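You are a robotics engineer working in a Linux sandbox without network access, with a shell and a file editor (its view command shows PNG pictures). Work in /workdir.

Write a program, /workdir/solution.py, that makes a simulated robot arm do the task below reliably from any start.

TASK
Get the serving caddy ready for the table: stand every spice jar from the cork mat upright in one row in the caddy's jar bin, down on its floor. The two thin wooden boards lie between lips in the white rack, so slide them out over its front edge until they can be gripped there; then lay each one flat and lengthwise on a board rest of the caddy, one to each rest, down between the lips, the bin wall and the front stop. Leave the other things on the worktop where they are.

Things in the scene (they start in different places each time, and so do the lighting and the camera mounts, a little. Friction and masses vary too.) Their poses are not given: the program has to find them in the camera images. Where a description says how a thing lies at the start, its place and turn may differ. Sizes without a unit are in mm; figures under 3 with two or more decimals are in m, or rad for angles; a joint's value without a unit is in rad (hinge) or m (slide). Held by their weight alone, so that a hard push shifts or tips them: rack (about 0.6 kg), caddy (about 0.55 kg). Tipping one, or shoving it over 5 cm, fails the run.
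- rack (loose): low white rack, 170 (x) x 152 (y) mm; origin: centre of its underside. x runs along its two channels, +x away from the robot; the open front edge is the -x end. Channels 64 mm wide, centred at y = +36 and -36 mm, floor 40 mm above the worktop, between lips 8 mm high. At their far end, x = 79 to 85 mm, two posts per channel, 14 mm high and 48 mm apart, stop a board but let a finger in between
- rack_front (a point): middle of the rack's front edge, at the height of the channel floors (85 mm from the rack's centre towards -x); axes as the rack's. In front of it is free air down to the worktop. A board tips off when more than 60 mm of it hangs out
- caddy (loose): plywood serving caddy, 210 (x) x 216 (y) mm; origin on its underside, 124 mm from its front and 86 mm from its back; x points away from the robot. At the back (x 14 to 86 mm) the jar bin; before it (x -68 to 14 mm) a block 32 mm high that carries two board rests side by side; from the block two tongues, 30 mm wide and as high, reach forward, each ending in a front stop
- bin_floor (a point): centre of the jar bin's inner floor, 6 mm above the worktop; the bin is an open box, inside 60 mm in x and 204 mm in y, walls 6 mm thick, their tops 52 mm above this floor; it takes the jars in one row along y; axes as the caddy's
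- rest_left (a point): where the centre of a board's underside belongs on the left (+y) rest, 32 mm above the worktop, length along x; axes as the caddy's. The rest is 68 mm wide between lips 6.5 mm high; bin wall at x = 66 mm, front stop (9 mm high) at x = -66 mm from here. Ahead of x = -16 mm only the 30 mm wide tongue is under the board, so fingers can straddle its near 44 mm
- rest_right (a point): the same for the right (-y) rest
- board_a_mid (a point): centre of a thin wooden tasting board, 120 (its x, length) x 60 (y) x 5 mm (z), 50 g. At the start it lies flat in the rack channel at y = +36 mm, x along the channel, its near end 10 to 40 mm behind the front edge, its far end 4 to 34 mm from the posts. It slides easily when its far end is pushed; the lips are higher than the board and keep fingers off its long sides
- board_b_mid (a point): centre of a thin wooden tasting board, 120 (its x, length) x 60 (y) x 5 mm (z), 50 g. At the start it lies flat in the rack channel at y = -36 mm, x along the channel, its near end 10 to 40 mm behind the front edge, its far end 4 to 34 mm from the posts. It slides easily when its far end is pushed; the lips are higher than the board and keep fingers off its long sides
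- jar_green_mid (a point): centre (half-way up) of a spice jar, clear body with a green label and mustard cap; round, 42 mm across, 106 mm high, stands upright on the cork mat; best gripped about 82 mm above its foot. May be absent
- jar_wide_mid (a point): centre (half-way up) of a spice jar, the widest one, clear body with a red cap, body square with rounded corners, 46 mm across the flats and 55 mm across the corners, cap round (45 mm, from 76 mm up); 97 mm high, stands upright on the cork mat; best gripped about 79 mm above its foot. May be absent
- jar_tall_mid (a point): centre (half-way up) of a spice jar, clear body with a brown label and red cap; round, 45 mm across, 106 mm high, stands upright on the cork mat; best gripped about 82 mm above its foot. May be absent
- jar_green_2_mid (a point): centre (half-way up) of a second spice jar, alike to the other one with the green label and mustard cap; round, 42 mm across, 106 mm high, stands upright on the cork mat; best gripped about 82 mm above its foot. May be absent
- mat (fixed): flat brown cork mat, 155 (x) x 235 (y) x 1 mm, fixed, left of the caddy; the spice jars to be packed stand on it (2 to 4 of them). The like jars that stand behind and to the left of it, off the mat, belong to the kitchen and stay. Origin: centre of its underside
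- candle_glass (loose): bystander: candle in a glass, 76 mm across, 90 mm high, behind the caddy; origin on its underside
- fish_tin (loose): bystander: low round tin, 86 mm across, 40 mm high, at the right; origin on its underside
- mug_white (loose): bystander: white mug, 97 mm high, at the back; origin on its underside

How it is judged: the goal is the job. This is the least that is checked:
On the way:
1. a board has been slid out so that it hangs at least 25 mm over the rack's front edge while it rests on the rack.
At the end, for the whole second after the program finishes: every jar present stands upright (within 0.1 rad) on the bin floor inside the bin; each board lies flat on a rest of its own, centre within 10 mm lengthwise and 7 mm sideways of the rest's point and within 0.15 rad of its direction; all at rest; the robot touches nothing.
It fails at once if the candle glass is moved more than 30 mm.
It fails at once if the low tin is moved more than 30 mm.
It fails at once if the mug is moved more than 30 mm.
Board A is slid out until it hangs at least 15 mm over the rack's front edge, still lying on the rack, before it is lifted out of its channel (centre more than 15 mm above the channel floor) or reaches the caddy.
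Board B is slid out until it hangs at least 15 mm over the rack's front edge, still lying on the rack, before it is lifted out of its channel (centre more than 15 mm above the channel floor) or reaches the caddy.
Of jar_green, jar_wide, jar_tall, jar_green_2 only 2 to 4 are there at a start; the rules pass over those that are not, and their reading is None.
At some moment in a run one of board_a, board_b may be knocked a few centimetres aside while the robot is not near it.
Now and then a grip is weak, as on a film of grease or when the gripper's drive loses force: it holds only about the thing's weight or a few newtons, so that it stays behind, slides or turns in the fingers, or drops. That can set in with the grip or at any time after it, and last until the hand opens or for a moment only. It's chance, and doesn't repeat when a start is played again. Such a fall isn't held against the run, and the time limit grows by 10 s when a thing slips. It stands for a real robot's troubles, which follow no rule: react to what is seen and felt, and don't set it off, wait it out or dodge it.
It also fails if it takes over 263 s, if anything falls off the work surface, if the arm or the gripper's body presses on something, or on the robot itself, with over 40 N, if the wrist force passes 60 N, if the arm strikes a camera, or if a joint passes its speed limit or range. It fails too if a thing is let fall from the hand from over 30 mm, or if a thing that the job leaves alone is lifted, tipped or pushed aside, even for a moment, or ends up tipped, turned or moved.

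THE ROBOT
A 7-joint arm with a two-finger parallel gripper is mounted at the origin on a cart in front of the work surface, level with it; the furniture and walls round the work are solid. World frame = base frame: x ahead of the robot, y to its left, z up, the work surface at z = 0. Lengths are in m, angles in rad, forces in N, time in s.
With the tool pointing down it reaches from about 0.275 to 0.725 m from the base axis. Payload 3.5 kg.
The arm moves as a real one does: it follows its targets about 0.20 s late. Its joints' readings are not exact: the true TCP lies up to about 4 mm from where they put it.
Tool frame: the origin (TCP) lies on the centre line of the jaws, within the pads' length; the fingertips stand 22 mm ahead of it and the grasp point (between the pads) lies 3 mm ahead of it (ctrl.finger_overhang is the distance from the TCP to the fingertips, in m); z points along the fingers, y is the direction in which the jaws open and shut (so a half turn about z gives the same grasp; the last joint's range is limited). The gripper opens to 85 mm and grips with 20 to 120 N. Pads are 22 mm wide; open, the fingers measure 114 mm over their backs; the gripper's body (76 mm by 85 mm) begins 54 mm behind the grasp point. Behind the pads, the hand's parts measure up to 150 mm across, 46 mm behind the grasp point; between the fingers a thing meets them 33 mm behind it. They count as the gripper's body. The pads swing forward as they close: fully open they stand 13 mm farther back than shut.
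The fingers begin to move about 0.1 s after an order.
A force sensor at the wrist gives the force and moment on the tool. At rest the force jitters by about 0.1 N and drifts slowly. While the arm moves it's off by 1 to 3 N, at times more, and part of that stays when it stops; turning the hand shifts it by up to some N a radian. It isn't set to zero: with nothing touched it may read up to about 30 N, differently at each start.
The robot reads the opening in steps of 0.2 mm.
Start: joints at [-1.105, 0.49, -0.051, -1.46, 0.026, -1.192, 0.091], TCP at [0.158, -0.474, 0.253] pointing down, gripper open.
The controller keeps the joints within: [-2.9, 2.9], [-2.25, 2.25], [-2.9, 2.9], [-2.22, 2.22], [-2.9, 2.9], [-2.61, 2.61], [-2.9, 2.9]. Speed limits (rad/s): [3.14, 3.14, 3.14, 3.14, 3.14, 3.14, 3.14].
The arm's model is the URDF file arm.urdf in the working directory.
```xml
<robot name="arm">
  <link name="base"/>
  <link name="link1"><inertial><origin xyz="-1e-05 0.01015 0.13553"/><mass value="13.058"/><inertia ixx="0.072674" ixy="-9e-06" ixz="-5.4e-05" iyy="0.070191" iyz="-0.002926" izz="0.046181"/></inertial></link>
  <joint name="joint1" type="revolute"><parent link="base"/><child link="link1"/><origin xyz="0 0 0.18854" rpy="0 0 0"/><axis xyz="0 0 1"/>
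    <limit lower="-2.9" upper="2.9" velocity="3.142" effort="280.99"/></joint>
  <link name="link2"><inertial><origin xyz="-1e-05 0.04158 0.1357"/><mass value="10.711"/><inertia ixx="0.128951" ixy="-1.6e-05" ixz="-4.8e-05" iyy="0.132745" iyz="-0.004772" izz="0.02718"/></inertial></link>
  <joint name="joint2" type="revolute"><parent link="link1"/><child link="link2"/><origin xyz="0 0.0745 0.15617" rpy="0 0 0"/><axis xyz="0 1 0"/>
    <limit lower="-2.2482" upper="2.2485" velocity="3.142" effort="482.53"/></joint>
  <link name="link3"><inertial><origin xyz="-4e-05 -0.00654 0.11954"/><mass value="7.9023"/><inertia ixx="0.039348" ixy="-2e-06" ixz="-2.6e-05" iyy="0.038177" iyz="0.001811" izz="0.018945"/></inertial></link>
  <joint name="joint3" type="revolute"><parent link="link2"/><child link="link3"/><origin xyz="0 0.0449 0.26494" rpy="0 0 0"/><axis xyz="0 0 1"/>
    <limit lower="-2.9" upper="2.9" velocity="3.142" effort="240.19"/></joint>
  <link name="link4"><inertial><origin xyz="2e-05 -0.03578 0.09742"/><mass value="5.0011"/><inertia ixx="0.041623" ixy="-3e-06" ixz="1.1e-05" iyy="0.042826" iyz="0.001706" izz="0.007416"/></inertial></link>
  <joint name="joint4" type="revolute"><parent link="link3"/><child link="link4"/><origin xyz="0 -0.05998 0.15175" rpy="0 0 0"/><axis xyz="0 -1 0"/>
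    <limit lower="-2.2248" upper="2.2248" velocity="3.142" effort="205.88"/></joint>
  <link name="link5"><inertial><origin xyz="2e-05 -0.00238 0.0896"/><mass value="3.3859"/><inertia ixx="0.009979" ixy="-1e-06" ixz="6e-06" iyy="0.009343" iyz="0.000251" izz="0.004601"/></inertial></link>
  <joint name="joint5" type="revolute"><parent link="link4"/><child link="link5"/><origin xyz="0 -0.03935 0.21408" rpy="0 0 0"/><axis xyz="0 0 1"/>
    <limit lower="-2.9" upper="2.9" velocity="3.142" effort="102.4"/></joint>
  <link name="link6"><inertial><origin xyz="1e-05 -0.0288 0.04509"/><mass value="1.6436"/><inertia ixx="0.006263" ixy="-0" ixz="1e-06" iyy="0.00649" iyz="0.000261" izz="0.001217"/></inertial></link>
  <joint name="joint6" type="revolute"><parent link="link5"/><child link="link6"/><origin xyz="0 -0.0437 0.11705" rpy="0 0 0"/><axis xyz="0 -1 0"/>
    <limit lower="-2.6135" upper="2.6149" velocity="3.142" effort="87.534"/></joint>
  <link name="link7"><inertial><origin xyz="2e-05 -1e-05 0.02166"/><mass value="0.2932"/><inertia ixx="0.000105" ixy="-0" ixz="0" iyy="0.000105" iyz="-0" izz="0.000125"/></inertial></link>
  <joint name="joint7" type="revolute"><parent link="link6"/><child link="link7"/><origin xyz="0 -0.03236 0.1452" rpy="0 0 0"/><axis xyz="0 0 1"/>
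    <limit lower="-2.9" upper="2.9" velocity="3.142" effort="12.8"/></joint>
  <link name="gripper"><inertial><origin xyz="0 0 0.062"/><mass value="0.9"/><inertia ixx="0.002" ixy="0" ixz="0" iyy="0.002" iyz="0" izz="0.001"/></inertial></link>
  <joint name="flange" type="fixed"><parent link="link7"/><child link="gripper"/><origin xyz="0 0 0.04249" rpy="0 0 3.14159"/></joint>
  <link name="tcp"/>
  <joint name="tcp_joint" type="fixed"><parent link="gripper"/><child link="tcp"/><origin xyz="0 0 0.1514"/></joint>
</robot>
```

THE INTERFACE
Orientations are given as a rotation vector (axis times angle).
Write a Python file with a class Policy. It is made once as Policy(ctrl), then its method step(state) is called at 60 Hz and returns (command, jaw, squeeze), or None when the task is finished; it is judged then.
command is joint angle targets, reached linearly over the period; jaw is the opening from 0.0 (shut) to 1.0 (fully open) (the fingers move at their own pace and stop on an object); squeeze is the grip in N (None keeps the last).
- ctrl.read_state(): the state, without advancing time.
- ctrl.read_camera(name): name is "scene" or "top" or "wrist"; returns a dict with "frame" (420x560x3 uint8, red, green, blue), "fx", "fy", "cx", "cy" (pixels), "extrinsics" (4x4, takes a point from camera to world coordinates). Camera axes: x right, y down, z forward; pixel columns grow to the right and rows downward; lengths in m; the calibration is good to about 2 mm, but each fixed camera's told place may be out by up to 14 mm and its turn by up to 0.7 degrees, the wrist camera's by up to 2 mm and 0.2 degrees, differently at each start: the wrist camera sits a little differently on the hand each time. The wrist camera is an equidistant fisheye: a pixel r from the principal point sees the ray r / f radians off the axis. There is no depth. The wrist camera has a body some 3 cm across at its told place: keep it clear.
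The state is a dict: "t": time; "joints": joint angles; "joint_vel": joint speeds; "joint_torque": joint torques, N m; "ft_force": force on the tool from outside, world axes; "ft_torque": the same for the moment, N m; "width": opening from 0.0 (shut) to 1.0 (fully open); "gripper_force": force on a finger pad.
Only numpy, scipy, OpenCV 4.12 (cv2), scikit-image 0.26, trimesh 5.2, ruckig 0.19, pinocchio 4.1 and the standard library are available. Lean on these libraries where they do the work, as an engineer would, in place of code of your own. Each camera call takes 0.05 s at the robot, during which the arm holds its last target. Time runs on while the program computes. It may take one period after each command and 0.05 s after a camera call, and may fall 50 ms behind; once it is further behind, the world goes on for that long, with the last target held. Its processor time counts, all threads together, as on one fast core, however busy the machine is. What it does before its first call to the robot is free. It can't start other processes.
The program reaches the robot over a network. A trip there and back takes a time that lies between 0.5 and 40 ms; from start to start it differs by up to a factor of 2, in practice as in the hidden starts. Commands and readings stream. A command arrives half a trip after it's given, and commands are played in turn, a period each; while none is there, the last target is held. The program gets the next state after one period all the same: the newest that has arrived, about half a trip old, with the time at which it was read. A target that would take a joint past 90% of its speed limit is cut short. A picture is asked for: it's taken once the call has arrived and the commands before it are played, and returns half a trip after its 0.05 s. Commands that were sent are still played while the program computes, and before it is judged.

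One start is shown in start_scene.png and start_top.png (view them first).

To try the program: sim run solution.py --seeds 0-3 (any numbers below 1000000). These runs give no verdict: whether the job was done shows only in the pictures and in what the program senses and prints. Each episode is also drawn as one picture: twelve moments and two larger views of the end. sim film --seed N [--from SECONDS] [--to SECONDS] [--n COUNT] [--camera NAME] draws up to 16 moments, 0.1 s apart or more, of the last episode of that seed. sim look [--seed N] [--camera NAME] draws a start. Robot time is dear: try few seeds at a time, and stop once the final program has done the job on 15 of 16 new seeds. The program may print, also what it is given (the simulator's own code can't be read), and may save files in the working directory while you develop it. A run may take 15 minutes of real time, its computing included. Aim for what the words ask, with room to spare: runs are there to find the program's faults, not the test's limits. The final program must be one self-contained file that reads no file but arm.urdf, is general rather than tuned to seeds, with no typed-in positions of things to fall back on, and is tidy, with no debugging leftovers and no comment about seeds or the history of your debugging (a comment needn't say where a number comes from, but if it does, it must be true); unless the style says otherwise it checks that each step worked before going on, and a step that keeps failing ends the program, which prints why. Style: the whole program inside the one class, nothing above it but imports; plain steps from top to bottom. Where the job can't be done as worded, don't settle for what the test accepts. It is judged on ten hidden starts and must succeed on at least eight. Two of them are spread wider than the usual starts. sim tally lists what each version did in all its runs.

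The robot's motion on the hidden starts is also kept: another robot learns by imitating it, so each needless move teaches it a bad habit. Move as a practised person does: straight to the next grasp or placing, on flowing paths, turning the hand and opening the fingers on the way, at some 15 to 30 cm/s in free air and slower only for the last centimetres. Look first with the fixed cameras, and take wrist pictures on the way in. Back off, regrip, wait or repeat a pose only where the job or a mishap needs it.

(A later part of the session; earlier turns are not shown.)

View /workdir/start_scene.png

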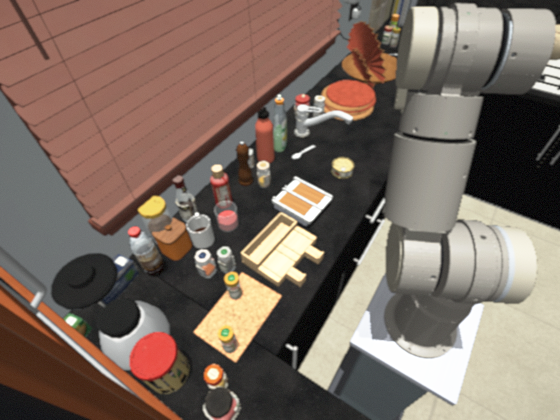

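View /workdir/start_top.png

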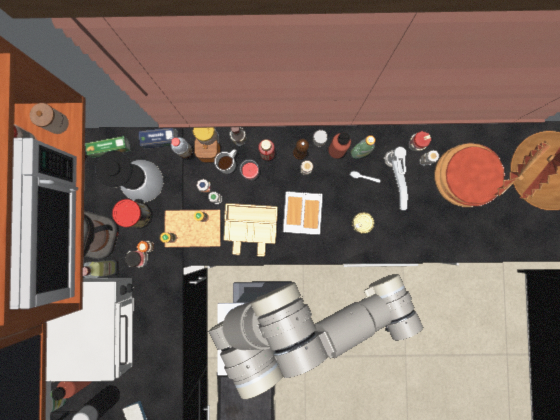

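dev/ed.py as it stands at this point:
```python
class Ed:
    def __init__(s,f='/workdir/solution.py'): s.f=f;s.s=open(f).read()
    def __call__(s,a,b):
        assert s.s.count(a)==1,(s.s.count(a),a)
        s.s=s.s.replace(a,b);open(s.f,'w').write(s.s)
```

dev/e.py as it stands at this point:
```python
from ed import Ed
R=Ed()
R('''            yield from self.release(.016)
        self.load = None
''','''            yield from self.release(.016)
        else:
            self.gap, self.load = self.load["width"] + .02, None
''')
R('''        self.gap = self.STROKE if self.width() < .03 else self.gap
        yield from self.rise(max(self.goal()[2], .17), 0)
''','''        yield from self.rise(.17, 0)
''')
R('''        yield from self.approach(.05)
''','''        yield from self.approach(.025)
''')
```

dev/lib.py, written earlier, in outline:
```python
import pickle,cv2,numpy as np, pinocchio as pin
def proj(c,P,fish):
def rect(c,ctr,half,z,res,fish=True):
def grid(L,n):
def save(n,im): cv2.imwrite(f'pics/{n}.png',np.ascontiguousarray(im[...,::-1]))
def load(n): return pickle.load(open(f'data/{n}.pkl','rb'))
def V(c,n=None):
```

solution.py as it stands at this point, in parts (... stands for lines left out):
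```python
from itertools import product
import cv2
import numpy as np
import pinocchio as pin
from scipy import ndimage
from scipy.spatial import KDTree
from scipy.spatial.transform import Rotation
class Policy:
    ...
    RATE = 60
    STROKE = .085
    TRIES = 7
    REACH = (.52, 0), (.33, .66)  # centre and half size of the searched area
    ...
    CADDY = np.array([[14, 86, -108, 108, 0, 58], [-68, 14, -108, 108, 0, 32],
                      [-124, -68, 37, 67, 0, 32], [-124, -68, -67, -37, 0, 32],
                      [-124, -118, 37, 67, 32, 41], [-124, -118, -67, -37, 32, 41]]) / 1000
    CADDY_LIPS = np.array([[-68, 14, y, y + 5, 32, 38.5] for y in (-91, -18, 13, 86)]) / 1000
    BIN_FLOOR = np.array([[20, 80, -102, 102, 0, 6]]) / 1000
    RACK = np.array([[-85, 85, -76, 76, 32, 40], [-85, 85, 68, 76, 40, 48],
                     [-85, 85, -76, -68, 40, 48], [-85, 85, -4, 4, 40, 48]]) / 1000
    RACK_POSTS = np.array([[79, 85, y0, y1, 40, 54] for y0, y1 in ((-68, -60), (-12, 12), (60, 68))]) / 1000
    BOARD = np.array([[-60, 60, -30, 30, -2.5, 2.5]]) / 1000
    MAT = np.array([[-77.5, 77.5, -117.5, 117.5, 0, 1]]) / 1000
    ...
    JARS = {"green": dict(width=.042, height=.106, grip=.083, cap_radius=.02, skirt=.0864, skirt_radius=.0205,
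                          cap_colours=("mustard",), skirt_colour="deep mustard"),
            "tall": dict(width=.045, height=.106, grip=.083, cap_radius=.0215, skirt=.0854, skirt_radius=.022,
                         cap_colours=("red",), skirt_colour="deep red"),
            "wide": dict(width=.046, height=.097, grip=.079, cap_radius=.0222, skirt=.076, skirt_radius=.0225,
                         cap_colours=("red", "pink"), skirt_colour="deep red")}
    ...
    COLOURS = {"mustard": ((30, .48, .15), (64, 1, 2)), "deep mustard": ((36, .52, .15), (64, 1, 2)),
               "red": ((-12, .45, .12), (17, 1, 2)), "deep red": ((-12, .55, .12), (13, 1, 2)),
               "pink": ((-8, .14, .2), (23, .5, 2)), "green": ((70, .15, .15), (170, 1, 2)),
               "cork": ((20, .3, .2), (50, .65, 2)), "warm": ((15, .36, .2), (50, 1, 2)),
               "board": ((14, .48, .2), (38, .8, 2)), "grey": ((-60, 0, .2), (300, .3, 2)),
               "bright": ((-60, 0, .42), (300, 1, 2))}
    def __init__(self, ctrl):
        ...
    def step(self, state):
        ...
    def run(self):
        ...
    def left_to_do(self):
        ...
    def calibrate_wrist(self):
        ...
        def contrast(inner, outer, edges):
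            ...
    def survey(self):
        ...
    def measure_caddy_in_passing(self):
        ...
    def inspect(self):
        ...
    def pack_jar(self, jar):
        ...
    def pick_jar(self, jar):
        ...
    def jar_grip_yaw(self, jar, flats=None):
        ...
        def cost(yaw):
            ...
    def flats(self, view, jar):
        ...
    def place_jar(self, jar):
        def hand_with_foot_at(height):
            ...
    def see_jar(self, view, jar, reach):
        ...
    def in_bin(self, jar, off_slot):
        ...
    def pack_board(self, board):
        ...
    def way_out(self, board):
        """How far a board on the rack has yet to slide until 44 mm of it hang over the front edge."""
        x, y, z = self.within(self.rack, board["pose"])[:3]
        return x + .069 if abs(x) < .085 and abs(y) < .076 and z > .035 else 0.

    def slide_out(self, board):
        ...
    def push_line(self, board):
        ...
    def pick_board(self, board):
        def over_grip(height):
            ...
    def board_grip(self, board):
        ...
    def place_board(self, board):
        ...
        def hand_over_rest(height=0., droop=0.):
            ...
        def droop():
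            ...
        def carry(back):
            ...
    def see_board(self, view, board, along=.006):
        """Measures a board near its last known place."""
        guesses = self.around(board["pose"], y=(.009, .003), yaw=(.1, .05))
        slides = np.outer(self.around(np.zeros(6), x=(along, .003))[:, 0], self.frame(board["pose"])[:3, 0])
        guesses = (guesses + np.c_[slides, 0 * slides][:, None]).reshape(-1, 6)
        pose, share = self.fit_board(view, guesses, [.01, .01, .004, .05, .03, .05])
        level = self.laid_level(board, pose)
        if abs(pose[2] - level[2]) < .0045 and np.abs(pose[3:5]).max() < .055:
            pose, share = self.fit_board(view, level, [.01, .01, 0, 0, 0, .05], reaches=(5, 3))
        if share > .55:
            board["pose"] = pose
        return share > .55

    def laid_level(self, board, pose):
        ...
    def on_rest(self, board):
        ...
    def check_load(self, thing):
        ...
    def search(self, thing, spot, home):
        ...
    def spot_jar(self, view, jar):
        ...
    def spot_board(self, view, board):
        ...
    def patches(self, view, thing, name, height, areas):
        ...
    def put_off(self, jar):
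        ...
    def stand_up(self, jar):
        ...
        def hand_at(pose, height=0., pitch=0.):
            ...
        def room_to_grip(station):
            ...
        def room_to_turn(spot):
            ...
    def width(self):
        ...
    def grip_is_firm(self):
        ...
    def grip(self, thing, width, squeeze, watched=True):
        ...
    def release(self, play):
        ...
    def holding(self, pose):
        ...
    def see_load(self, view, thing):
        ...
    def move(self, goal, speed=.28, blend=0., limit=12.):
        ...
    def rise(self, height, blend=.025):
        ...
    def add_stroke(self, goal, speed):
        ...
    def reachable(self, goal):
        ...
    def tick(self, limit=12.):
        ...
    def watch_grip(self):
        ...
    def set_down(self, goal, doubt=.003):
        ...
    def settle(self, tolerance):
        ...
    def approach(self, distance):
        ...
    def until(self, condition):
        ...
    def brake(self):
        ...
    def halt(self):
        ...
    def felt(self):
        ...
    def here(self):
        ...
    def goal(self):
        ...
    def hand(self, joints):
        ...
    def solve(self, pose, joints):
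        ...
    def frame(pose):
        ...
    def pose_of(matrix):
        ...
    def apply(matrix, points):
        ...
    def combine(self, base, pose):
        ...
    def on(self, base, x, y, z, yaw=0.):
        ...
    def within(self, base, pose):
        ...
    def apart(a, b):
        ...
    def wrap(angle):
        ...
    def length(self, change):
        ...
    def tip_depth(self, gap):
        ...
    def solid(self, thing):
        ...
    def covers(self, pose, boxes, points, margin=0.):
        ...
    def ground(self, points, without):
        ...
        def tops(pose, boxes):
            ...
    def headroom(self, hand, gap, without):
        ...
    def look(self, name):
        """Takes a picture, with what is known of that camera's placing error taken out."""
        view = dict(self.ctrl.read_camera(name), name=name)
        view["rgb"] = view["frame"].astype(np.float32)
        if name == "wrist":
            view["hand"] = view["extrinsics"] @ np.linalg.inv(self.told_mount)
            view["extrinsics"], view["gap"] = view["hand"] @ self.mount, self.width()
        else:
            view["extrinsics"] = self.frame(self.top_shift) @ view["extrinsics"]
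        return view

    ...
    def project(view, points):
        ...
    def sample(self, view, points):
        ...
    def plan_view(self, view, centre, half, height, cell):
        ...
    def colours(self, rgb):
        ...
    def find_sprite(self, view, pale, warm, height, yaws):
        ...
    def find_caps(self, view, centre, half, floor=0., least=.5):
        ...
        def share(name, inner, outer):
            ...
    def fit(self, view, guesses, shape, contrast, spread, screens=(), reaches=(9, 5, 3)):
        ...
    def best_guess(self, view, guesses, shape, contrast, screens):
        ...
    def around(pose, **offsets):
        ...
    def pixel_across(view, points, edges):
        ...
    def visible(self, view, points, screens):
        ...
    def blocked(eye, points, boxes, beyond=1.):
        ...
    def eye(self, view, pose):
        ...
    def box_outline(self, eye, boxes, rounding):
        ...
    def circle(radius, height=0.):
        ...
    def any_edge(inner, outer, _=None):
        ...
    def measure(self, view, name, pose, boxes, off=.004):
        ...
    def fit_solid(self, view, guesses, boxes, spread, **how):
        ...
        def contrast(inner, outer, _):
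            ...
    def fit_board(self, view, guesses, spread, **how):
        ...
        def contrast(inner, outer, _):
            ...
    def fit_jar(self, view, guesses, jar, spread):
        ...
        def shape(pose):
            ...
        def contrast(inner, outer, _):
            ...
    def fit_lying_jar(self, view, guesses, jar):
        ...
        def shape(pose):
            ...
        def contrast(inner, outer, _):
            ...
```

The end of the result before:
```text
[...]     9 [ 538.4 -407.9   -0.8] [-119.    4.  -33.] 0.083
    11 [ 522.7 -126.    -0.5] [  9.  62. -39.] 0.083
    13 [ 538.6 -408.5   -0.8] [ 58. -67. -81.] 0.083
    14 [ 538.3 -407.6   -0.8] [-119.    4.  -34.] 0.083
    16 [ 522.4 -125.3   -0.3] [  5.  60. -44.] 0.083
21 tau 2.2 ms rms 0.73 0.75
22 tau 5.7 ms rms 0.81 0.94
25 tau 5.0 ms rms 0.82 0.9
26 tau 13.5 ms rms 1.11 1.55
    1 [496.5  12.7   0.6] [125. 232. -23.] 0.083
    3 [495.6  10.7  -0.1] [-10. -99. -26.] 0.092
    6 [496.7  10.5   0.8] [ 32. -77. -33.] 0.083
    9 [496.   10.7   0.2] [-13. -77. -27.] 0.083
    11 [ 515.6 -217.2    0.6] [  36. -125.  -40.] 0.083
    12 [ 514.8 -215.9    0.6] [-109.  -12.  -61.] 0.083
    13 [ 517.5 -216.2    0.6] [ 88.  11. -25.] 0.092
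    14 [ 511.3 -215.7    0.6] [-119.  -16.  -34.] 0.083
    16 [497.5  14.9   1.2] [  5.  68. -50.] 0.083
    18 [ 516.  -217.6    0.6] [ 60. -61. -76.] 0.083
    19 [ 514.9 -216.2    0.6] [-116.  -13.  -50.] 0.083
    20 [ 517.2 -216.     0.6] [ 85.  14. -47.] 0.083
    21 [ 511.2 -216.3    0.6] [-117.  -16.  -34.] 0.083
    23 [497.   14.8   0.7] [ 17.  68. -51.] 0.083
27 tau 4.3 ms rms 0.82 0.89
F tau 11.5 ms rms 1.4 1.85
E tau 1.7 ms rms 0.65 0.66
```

```bash
cd /workdir/dev && cat > e.py <<'EOF'
from ed import Ed
R=Ed()
R('''            view["hand"] = view["extrinsics"] @ np.linalg.inv(self.told_mount)
''','''            # A picture taken on the move is smeared over the time before its told pose.
            joints = self.state["joints"]
            earlier = self.hand(joints - .008 * self.state["joint_vel"]) @ np.linalg.inv(self.hand(joints))
            view["hand"] = earlier @ view["extrinsics"] @ np.linalg.inv(self.told_mount)
''')
R('''        if abs(pose[2] - level[2]) < .0045 and np.abs(pose[3:5]).max() < .055:
''','''        if -.015 < pose[2] - level[2] < .0045 and np.abs(pose[3:5]).max() < .055:
''')
R("abs(y) < .076 and z > .035 else","abs(y) < .076 and z > .025 else")
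EOF
python e.py; cd ..; cat > dev/sv.py <<'EOF'
from lib import *
import sys,glob,re;sys.path.insert(0,'/workdir')
from solution import Policy
S=sorted(int(re.search(r'\d+',f)[0]) for f in glob.glob('data/start*.pkl'))
def mk(n):
    d=load(f'start{n}')
    class C:
        finger_overhang=.022
        def read_state(s): return d['st']
        def read_camera(s,n): return d[n]
    return Policy(C()),d
def plan(d,z=.1,res=.0022):
    X,Y=np.meshgrid(np.arange(.70,.27,-res),np.arange(.56,-.52,-res),indexing='ij')
    return cv2.remap(d['top']['frame'],proj(d['top'],np.stack([X,Y,0*X+z],-1),False).astype('f4'),None,cv2.INTER_CUBIC)
if __name__=='__main__':
    W=[]
    for n in S:
        p,d=mk(n);log=[];im=plan(d)
        fs,ff=p.find_sprite,p.fit
        def a(*x,**k): r=fs(*x,**k);log.append('S%.2f'%r[0]);return r
        def b(*x,**k): r=ff(*x,**k);log.append('f%.2f'%r[1]);return r
        p.find_sprite,p.fit=a,b
        try:
            p.calibrate_wrist();p.survey();print(n,*log,' '.join(j['kind'] for j in p.jars),p.mat[:2],p.caddy[[0,1,5]].round(2),p.rack[[0,1,5]].round(2))
            for j in p.jars: cv2.circle(im,(int((.56-j['pose'][1])/.0022),int((.7-j['pose'][0])/.0022)),15,{'green':(0,255,0),'tall':(0,255,255),'wide':(255,0,255)}[j['kind']],1)
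        except RuntimeError as e: print(n,*log,e)
        cv2.putText(im,str(n),(440,190),0,.7,(0,255,255),2);W.append(im)
    for k in range(0,len(W),32): save('s%d'%(k//32),grid(W[k:k+32],4))
EOF
python dev/sv.py
```

View /workdir/pics/s0.png

View /workdir/pics/s1.png

```text
0 f1.00 S0.92 S0.85 S0.82 f0.99 f1.00 green wide tall [0.48  0.268] [ 0.56 -0.05  0.08] [ 0.5  -0.39 -0.2 ]
1 f1.00 S0.85 S0.83 S0.81 f0.98 f1.00 wide green tall green [0.46  0.284] [ 0.52 -0.01  0.14] [ 0.51 -0.27  0.12]
2 f0.99 S0.90 S0.86 S0.76 f0.99 f1.00 tall wide green green [0.484 0.272] [ 0.53 -0.   -0.19] [ 0.52 -0.37 -0.16]
3 f1.00 S0.93 S0.87 S0.82 f0.96 f1.00 tall green wide green [0.468 0.248] [ 0.48 -0.08 -0.14] [ 0.55 -0.4   0.04]
4 f0.99 S0.93 S0.87 S0.83 f1.00 f1.00 tall green green [0.46  0.268] [ 0.53  0.01 -0.14] [ 0.54 -0.21 -0.18]
5 f0.99 S0.92 S0.85 S0.48 f0.99 f1.00 tall green green [0.472 0.264] [ 0.56 -0.02 -0.19] [ 0.47 -0.3  -0.09]
6 f1.00 S0.92 S0.85 S0.76 f0.99 f1.00 green tall wide green [0.472 0.256] [ 0.49 -0.06 -0.06] [ 0.44 -0.32 -0.04]
7 f1.00 S0.92 S0.87 S0.90 f1.00 f1.00 green tall [0.476 0.264] [ 0.51 -0.09  0.14] [ 0.51 -0.36 -0.11]
8 f1.00 S0.92 S0.86 S0.84 f0.98 f1.00 green green [0.468 0.26 ] [ 0.51 -0.06 -0.06] [ 0.58 -0.34  0.12]
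9 f0.99 S0.86 S0.83 S0.69 f0.83 f1.00 green tall [0.484 0.272] [0.51 0.06 0.16] [ 0.48 -0.23  0.11]
10 f1.00 S0.90 S0.88 S0.84 f0.99 f1.00 tall green wide [0.468 0.276] [ 0.53 -0.06  0.13] [ 0.52 -0.4  -0.14]
11 f0.99 S0.92 S0.86 S0.89 f1.00 f1.00 green tall [0.448 0.264] [ 0.47 -0.11 -0.15] [ 0.47 -0.37 -0.18]
20 f0.95 S0.92 S0.86 S0.86 f1.00 f1.00 green tall [0.464 0.248] [ 0.52 -0.15  0.18] [ 0.53 -0.43 -0.1 ]
21 f1.00 S0.89 S0.84 S0.81 f0.99 f1.00 green green [0.492 0.288] [ 0.55  0.02 -0.16] [ 0.58 -0.21 -0.17]
22 f1.00 S0.92 S0.83 S0.76 f0.99 f1.00 green tall green [0.468 0.26 ] [ 0.53 -0.02  0.12] [ 0.55 -0.29  0.06]
23 f1.00 S0.62 S0.90 S0.86 f0.20 f1.00 green green [0.476 0.256] [0.65 0.47 0.79] [ 0.56 -0.24 -0.17]
24 f1.00 S0.90 S0.89 S0.31 the mat is not to be seen
25 f1.00 S0.93 S0.85 S0.90 f0.99 f1.00 green tall green [0.452 0.256] [ 0.54 -0.03  0.12] [ 0.55 -0.26 -0.04]
26 f1.00 S0.92 S0.89 S0.81 f1.00 f1.00 tall green wide [0.456 0.276] [ 0.48  0.02 -0.14] [ 0.5  -0.21  0.07]
27 f0.99 S0.93 S0.86 S0.82 f1.00 f1.00 green wide [0.476 0.252] [ 0.48 -0.03 -0.12] [ 0.5  -0.28 -0.06]
28 f1.00 S0.93 S0.88 S0.83 f0.99 f1.00 green wide tall [0.464 0.284] [ 0.55 -0.07 -0.07] [ 0.55 -0.39  0.18]
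29 f1.00 S0.91 S0.86 S0.87 f0.99 f1.00 green wide [0.456 0.264] [ 0.46 -0.05 -0.04] [ 0.51 -0.39 -0.08]
30 f0.97 S0.92 S0.88 S0.83 f0.99 f1.00 green wide tall [0.456 0.256] [ 0.48 -0.04 -0.15] [ 0.5  -0.4   0.04]
31 f0.99 S0.90 S0.86 S0.82 f0.99 f1.00 green green [0.492 0.276] [ 0.56 -0.07 -0.14] [ 0.46 -0.32 -0.02]
32 f1.00 S0.93 S0.86 S0.77 f0.99 f1.00 tall green green [0.468 0.296] [0.53 0.04 0.06] [ 0.47 -0.18 -0.07]
33 f0.99 S0.93 S0.85 S0.73 f0.99 f1.00 green tall [0.468 0.268] [ 0.51 -0.05  0.01] [ 0.52 -0.37 -0.1 ]
34 f1.00 S0.83 S0.87 S0.76 f0.85 f1.00 tall green [0.464 0.252] [0.47 0.02 0.16] [ 0.5  -0.37  0.06]
35 f1.00 S0.89 S0.82 S0.83 f0.99 f1.00 green wide tall green [0.464 0.272] [ 0.51 -0.13  0.16] [ 0.51 -0.39  0.18]
36 f1.00 S0.86 S0.88 S0.81 f0.99 f1.00 tall green green [0.456 0.26 ] [ 0.48 -0.09  0.15] [ 0.43 -0.39 -0.03]
37 f1.00 S0.93 S0.86 S0.84 f1.00 f1.00 wide tall green [0.476 0.276] [ 0.5  -0.07 -0.17] [ 0.52 -0.33  0.09]
38 f0.99 S0.92 S0.84 S0.90 f0.99 f1.00 tall green [0.484 0.276] [ 0.52 -0.02 -0.02] [ 0.52 -0.25  0.12]
39 f1.00 S0.91 S0.85 S0.76 f1.00 f1.00 green green tall [0.476 0.252] [ 0.47 -0.12 -0.11] [ 0.46 -0.4  -0.08]
40 f1.00 S0.93 S0.85 S0.84 f0.99 f1.00 tall green wide [0.452 0.248] [ 0.46 -0.09 -0.07] [ 0.43 -0.33 -0.18]
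41 f1.00 S0.83 S0.85 S0.80 f0.99 f1.00 green wide tall green [0.456 0.272] [ 0.46 -0.1   0.04] [ 0.53 -0.33  0.13]
42 f1.00 S0.89 S0.83 S0.83 f0.98 f1.00 green wide green tall [0.476 0.26 ] [ 0.58 -0.1   0.11] [ 0.49 -0.37  0.08]
43 f1.00 S0.83 S0.87 S0.79 f0.96 f1.00 tall green green [0.46  0.272] [ 0.45 -0.15 -0.08] [ 0.45 -0.43  0.15]
44 f1.00 S0.75 S0.89 S0.85 f0.99 f1.00 green wide green [0.484 0.268] [ 0.49 -0.01 -0.06] [ 0.59 -0.33  0.19]
45 f1.00 S0.63 S0.87 S0.81 f0.18 f1.00 green wide tall green [0.488 0.252] [0.6  0.49 0.42] [ 0.49 -0.42  0.13]
46 f1.00 S0.85 S0.88 S0.86 f0.99 f1.00 green tall [0.48  0.252] [ 0.51 -0.13 -0.04] [ 0.46 -0.41 -0.12]
47 f1.00 S0.92 S0.87 S0.80 f0.99 f1.00 wide green tall [0.48 0.28] [ 0.49 -0.    0.14] [ 0.5  -0.25 -0.16]
48 f1.00 S0.79 S0.88 S0.80 f0.99 f1.00 green green tall [0.484 0.252] [ 0.54 -0.   -0.16] [ 0.56 -0.36  0.19]
49 f1.00 S0.93 S0.88 S0.85 f0.99 f1.00 wide green [0.472 0.272] [ 0.56 -0.01  0.19] [ 0.57 -0.28  0.03]
50 f0.99 S0.91 S0.89 S0.80 f0.99 f1.00 tall wide green green [0.452 0.252] [ 0.46 -0.    0.01] [ 0.55 -0.22  0.19]
51 f1.00 S0.93 S0.89 S0.79 f0.99 f1.00 green tall [0.464 0.276] [ 0.51 -0.04  0.08] [ 0.44 -0.28 -0.11]
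52 f0.99 S0.81 S0.88 S0.86 f1.00 f1.00 green wide [0.472 0.248] [ 0.52 -0.13 -0.19] [ 0.54 -0.37 -0.2 ]
53 f1.00 S0.93 S0.84 S0.83 f0.99 f1.00 tall green green wide [0.468 0.252] [ 0.53 -0.01  0.08] [ 0.52 -0.24  0.18]
54 f1.00 S0.90 S0.83 S0.62 f0.99 f1.00 wide tall green green [0.48  0.252] [ 0.49 -0.02 -0.15] [ 0.43 -0.32  0.04]
55 f1.00 S0.92 S0.86 S0.84 f0.99 f1.00 tall green [0.456 0.268] [ 0.51 -0.02  0.17] [ 0.44 -0.34 -0.12]
56 f1.00 S0.92 S0.89 S0.86 f0.99 f1.00 green tall [0.484 0.252] [ 0.54 -0.03 -0.06] [ 0.51 -0.28  0.08]
57 f0.99 S0.93 S0.89 S0.83 f0.99 f1.00 green green tall [0.484 0.264] [0.48 0.01 0.08] [ 0.48 -0.2  -0.07]
58 f1.00 S0.89 S0.89 S0.85 f0.99 f1.00 green green wide [0.472 0.252] [ 0.55 -0.   -0.13] [ 0.46 -0.24 -0.11]
59 f0.99 S0.92 S0.85 S0.66 f0.99 f1.00 green wide [0.464 0.252] [ 0.54 -0.08  0.18] [ 0.5  -0.31 -0.04]
60 f0.99 S0.91 S0.86 S0.87 f0.99 f1.00 green wide tall [0.488 0.26 ] [ 0.51 -0.08  0.2 ] [ 0.46 -0.3   0.2 ]
61 f1.00 S0.93 S0.87 S0.90 f0.97 f1.00 green wide [0.476 0.26 ] [ 0.57 -0.06  0.17] [ 0.47 -0.28  0.07]
62 f1.00 S0.93 S0.84 S0.81 f0.99 f1.00 tall green [0.448 0.26 ] [ 0.52 -0.02  0.14] [ 0.53 -0.31 -0.08]
63 f1.00 S0.91 S0.86 S0.86 f0.99 f1.00 tall green green [0.452 0.24 ] [ 0.51 -0.04  0.08] [ 0.47 -0.35 -0.05]
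64 f1.00 S0.92 S0.87 S0.51 f0.97 f1.00 green green [0.48 0.28] [ 0.56 -0.04  0.04] [ 0.53 -0.33 -0.07]
65 f1.00 S0.89 S0.85 S0.87 f0.99 f1.00 green green [0.476 0.272] [ 0.5   0.02 -0.19] [ 0.52 -0.24 -0.11]
66 f1.00 S0.92 S0.89 S0.84 f1.00 f1.00 green green [0.456 0.26 ] [ 0.46 -0.07 -0.02] [ 0.45 -0.37  0.06]
67 f1.00 S0.82 S0.83 S0.87 f1.00 f1.00 tall green wide [0.484 0.272] [ 0.49 -0.06 -0.06] [ 0.47 -0.36 -0.08]
```

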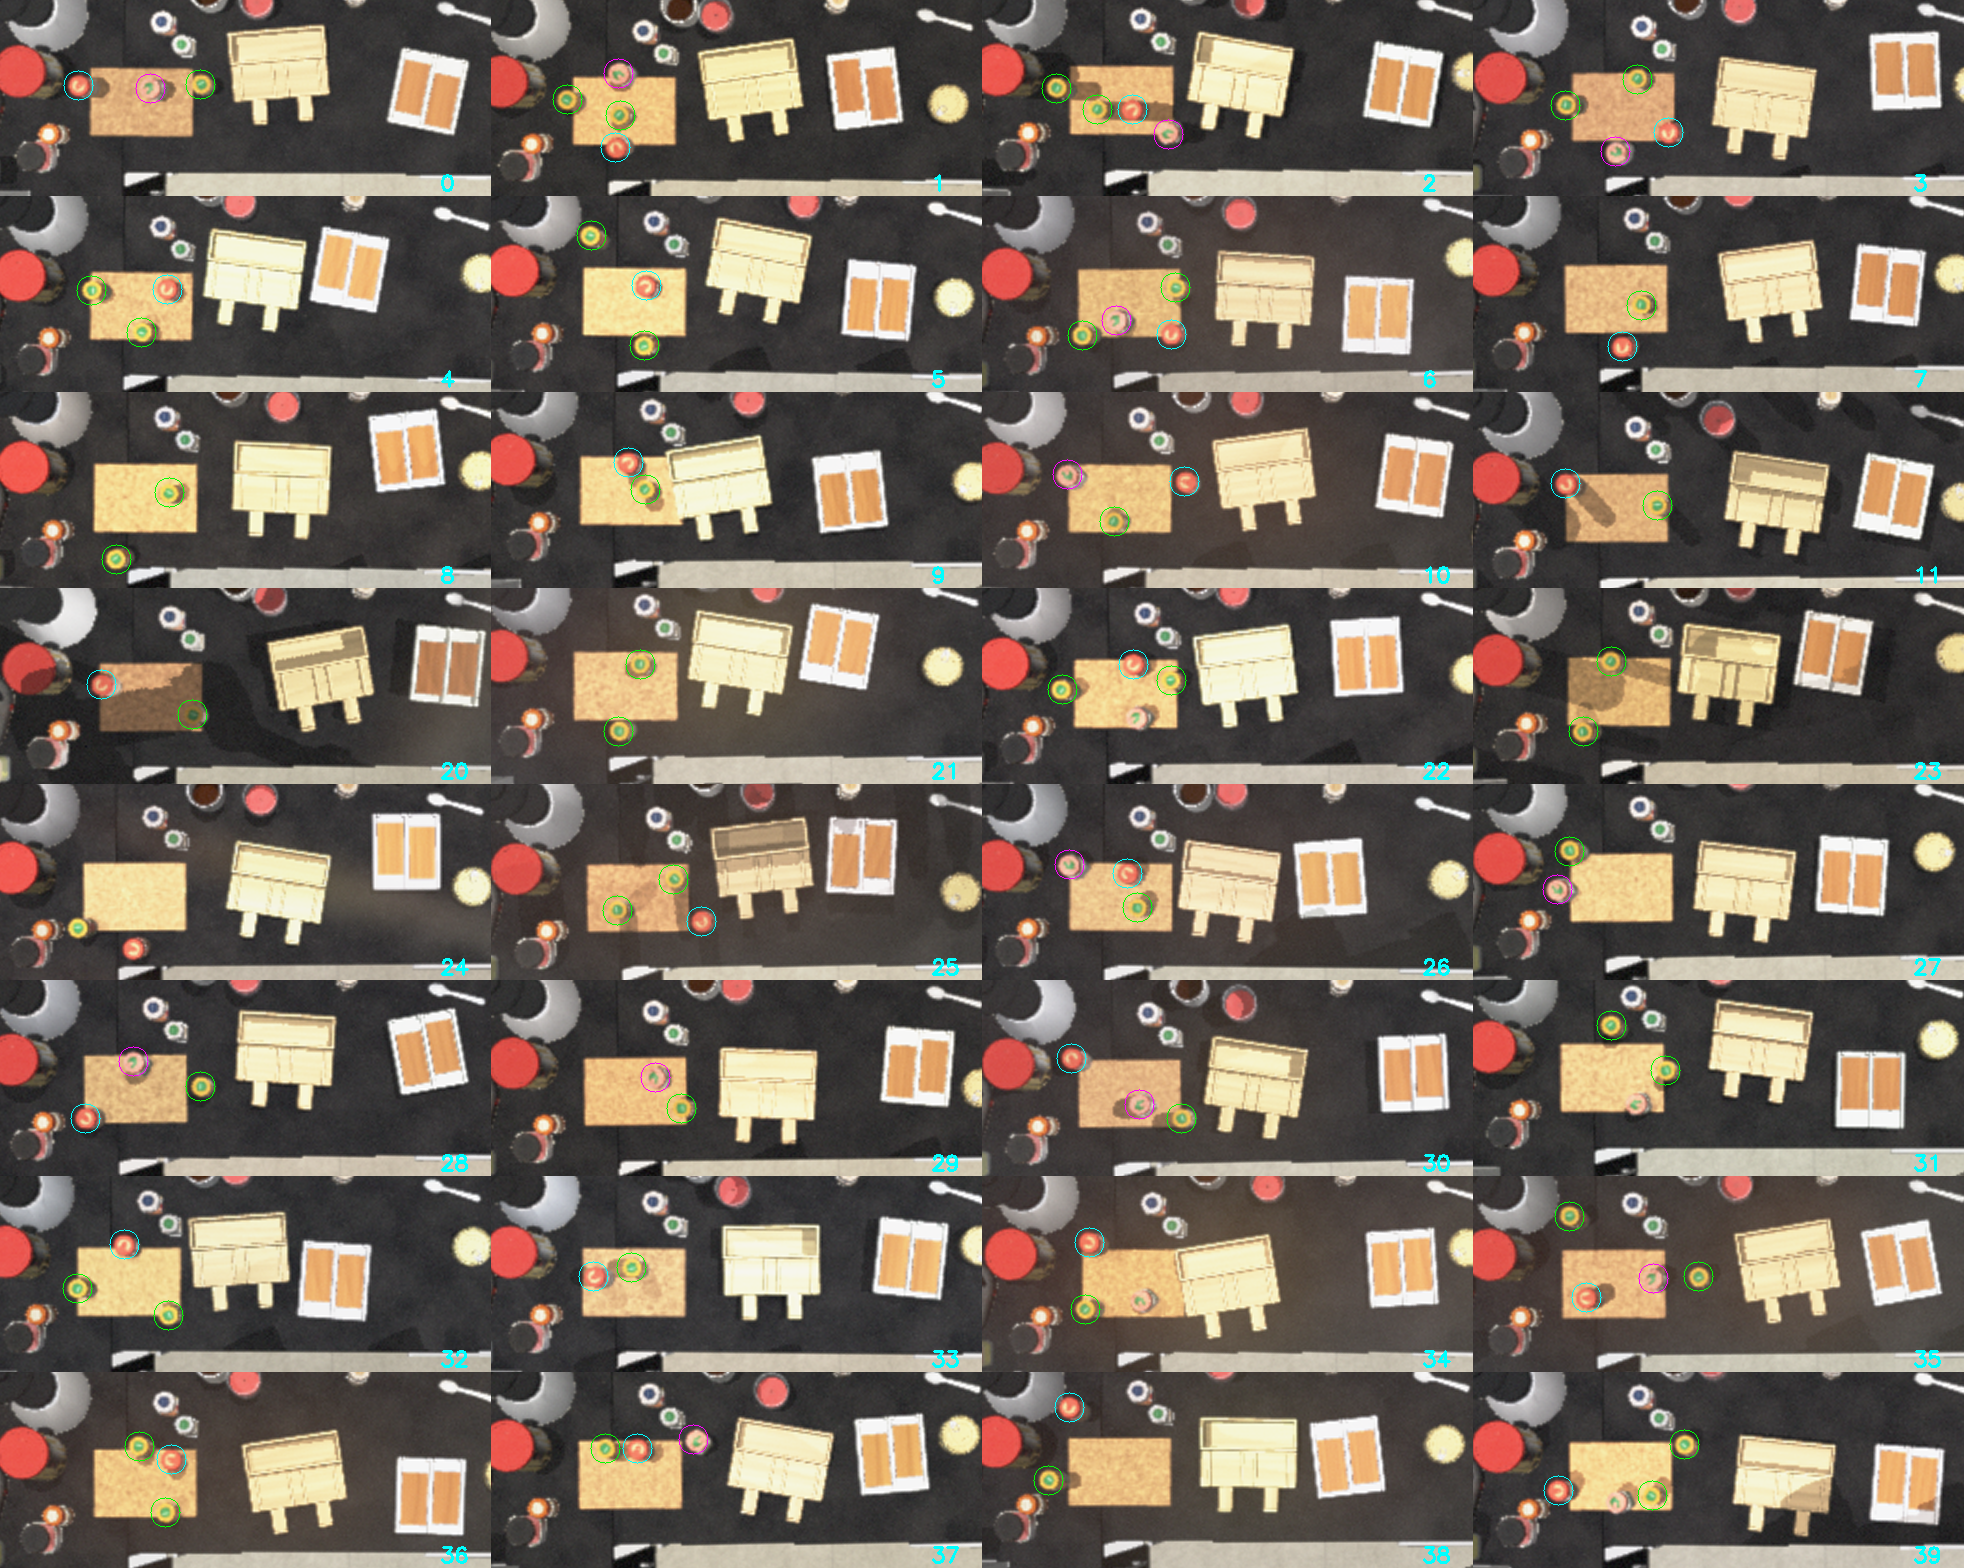

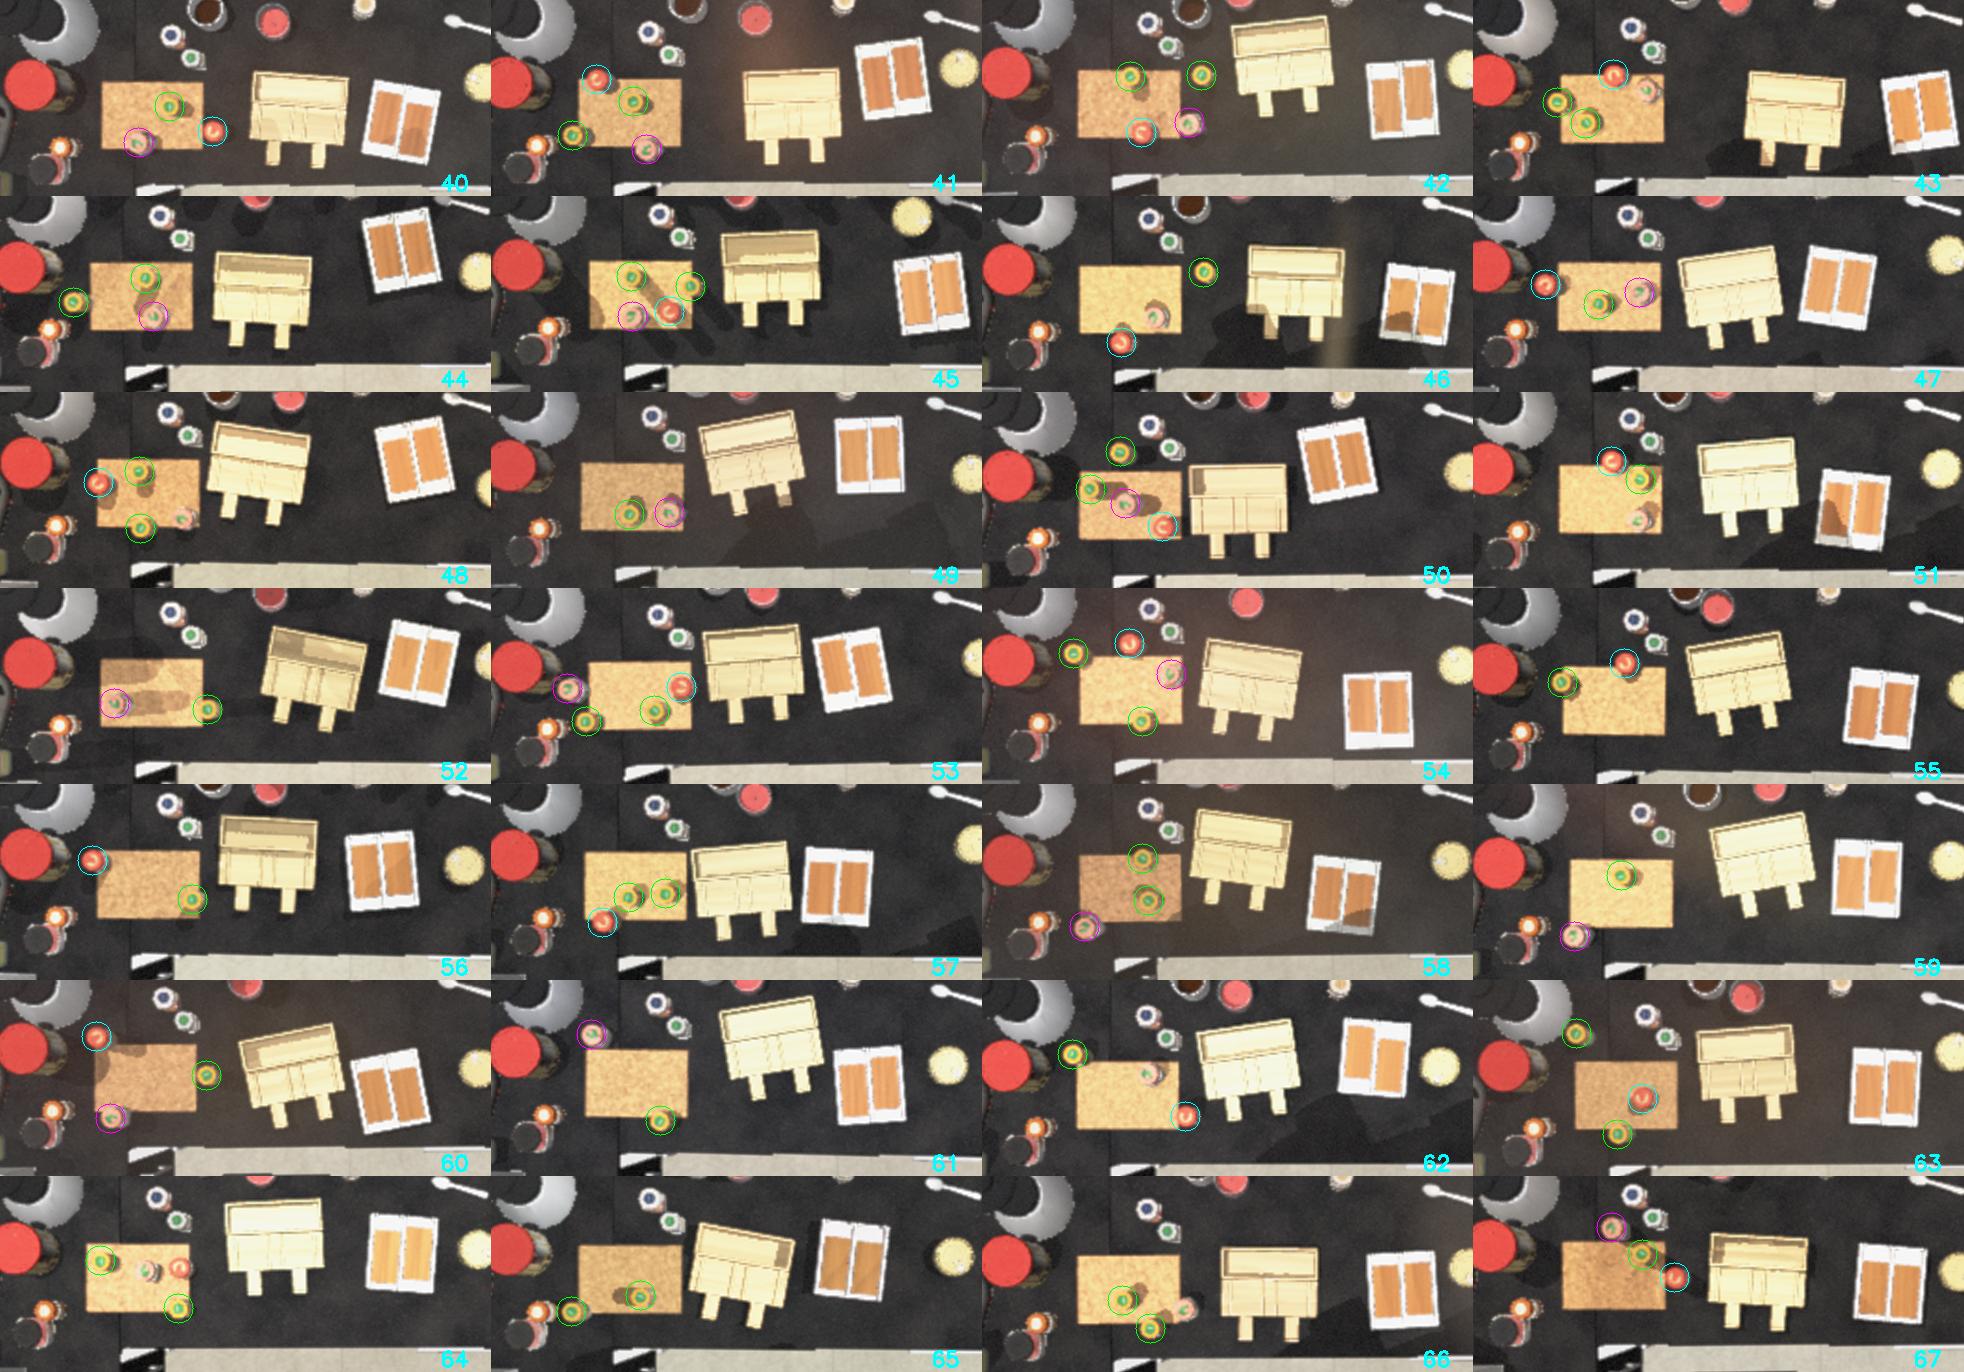

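```bash
cd /workdir; cat > dev/t9.py <<'EOF'
from sv import *
import pickle
miss={22:[(1137,717,'wide')],24:[(78,928,'green'),(133,947,'tall')],31:[(1637,1104,'wide')],34:[(1142,1301,'wide')],39:[(1620,1501,'wide')]}
miss2={43:[(1647,90,'wide')],46:[(1157,316,'wide')],48:[(184,519,'wide')],51:[(1640,520,'wide')],62:[(1151,1073,'wide')],64:[(148,1271,'wide'),(180,1268,'tall')],66:[(1185,1309,'wide')]}
miss.update(miss2);T={}
for n in S:
    p,d=mk(n);T[n]=[]
    try: p.survey();T[n]=[(j['kind'],j['pose'][:2]) for j in p.jars]
    except RuntimeError: pass
    for u,v,k in miss.get(n,[]): T[n].append((k,np.array([.7-(v%196)*.0022,.56-(u%491)*.0022])))
pickle.dump(T,open('data/truth.pkl','wb'))
W=[]
for kind in('wide','tall','green'):
    c=0
    for n in S:
        d=load(f'start{n}')
        for k,xy in T[n]:
            if k==kind and c<48:
                im=rect(d['top'],xy,.04,.103,.0007,False)[:114,:114].copy();cv2.putText(im,str(n),(1,11),0,.4,(0,255,255));W.append(im);c+=1
    while len(W)%16: W.append(W[0]*0)
save('a',grid(W,16))
EOF
python dev/t9.py
```

View /workdir/pics/a.png

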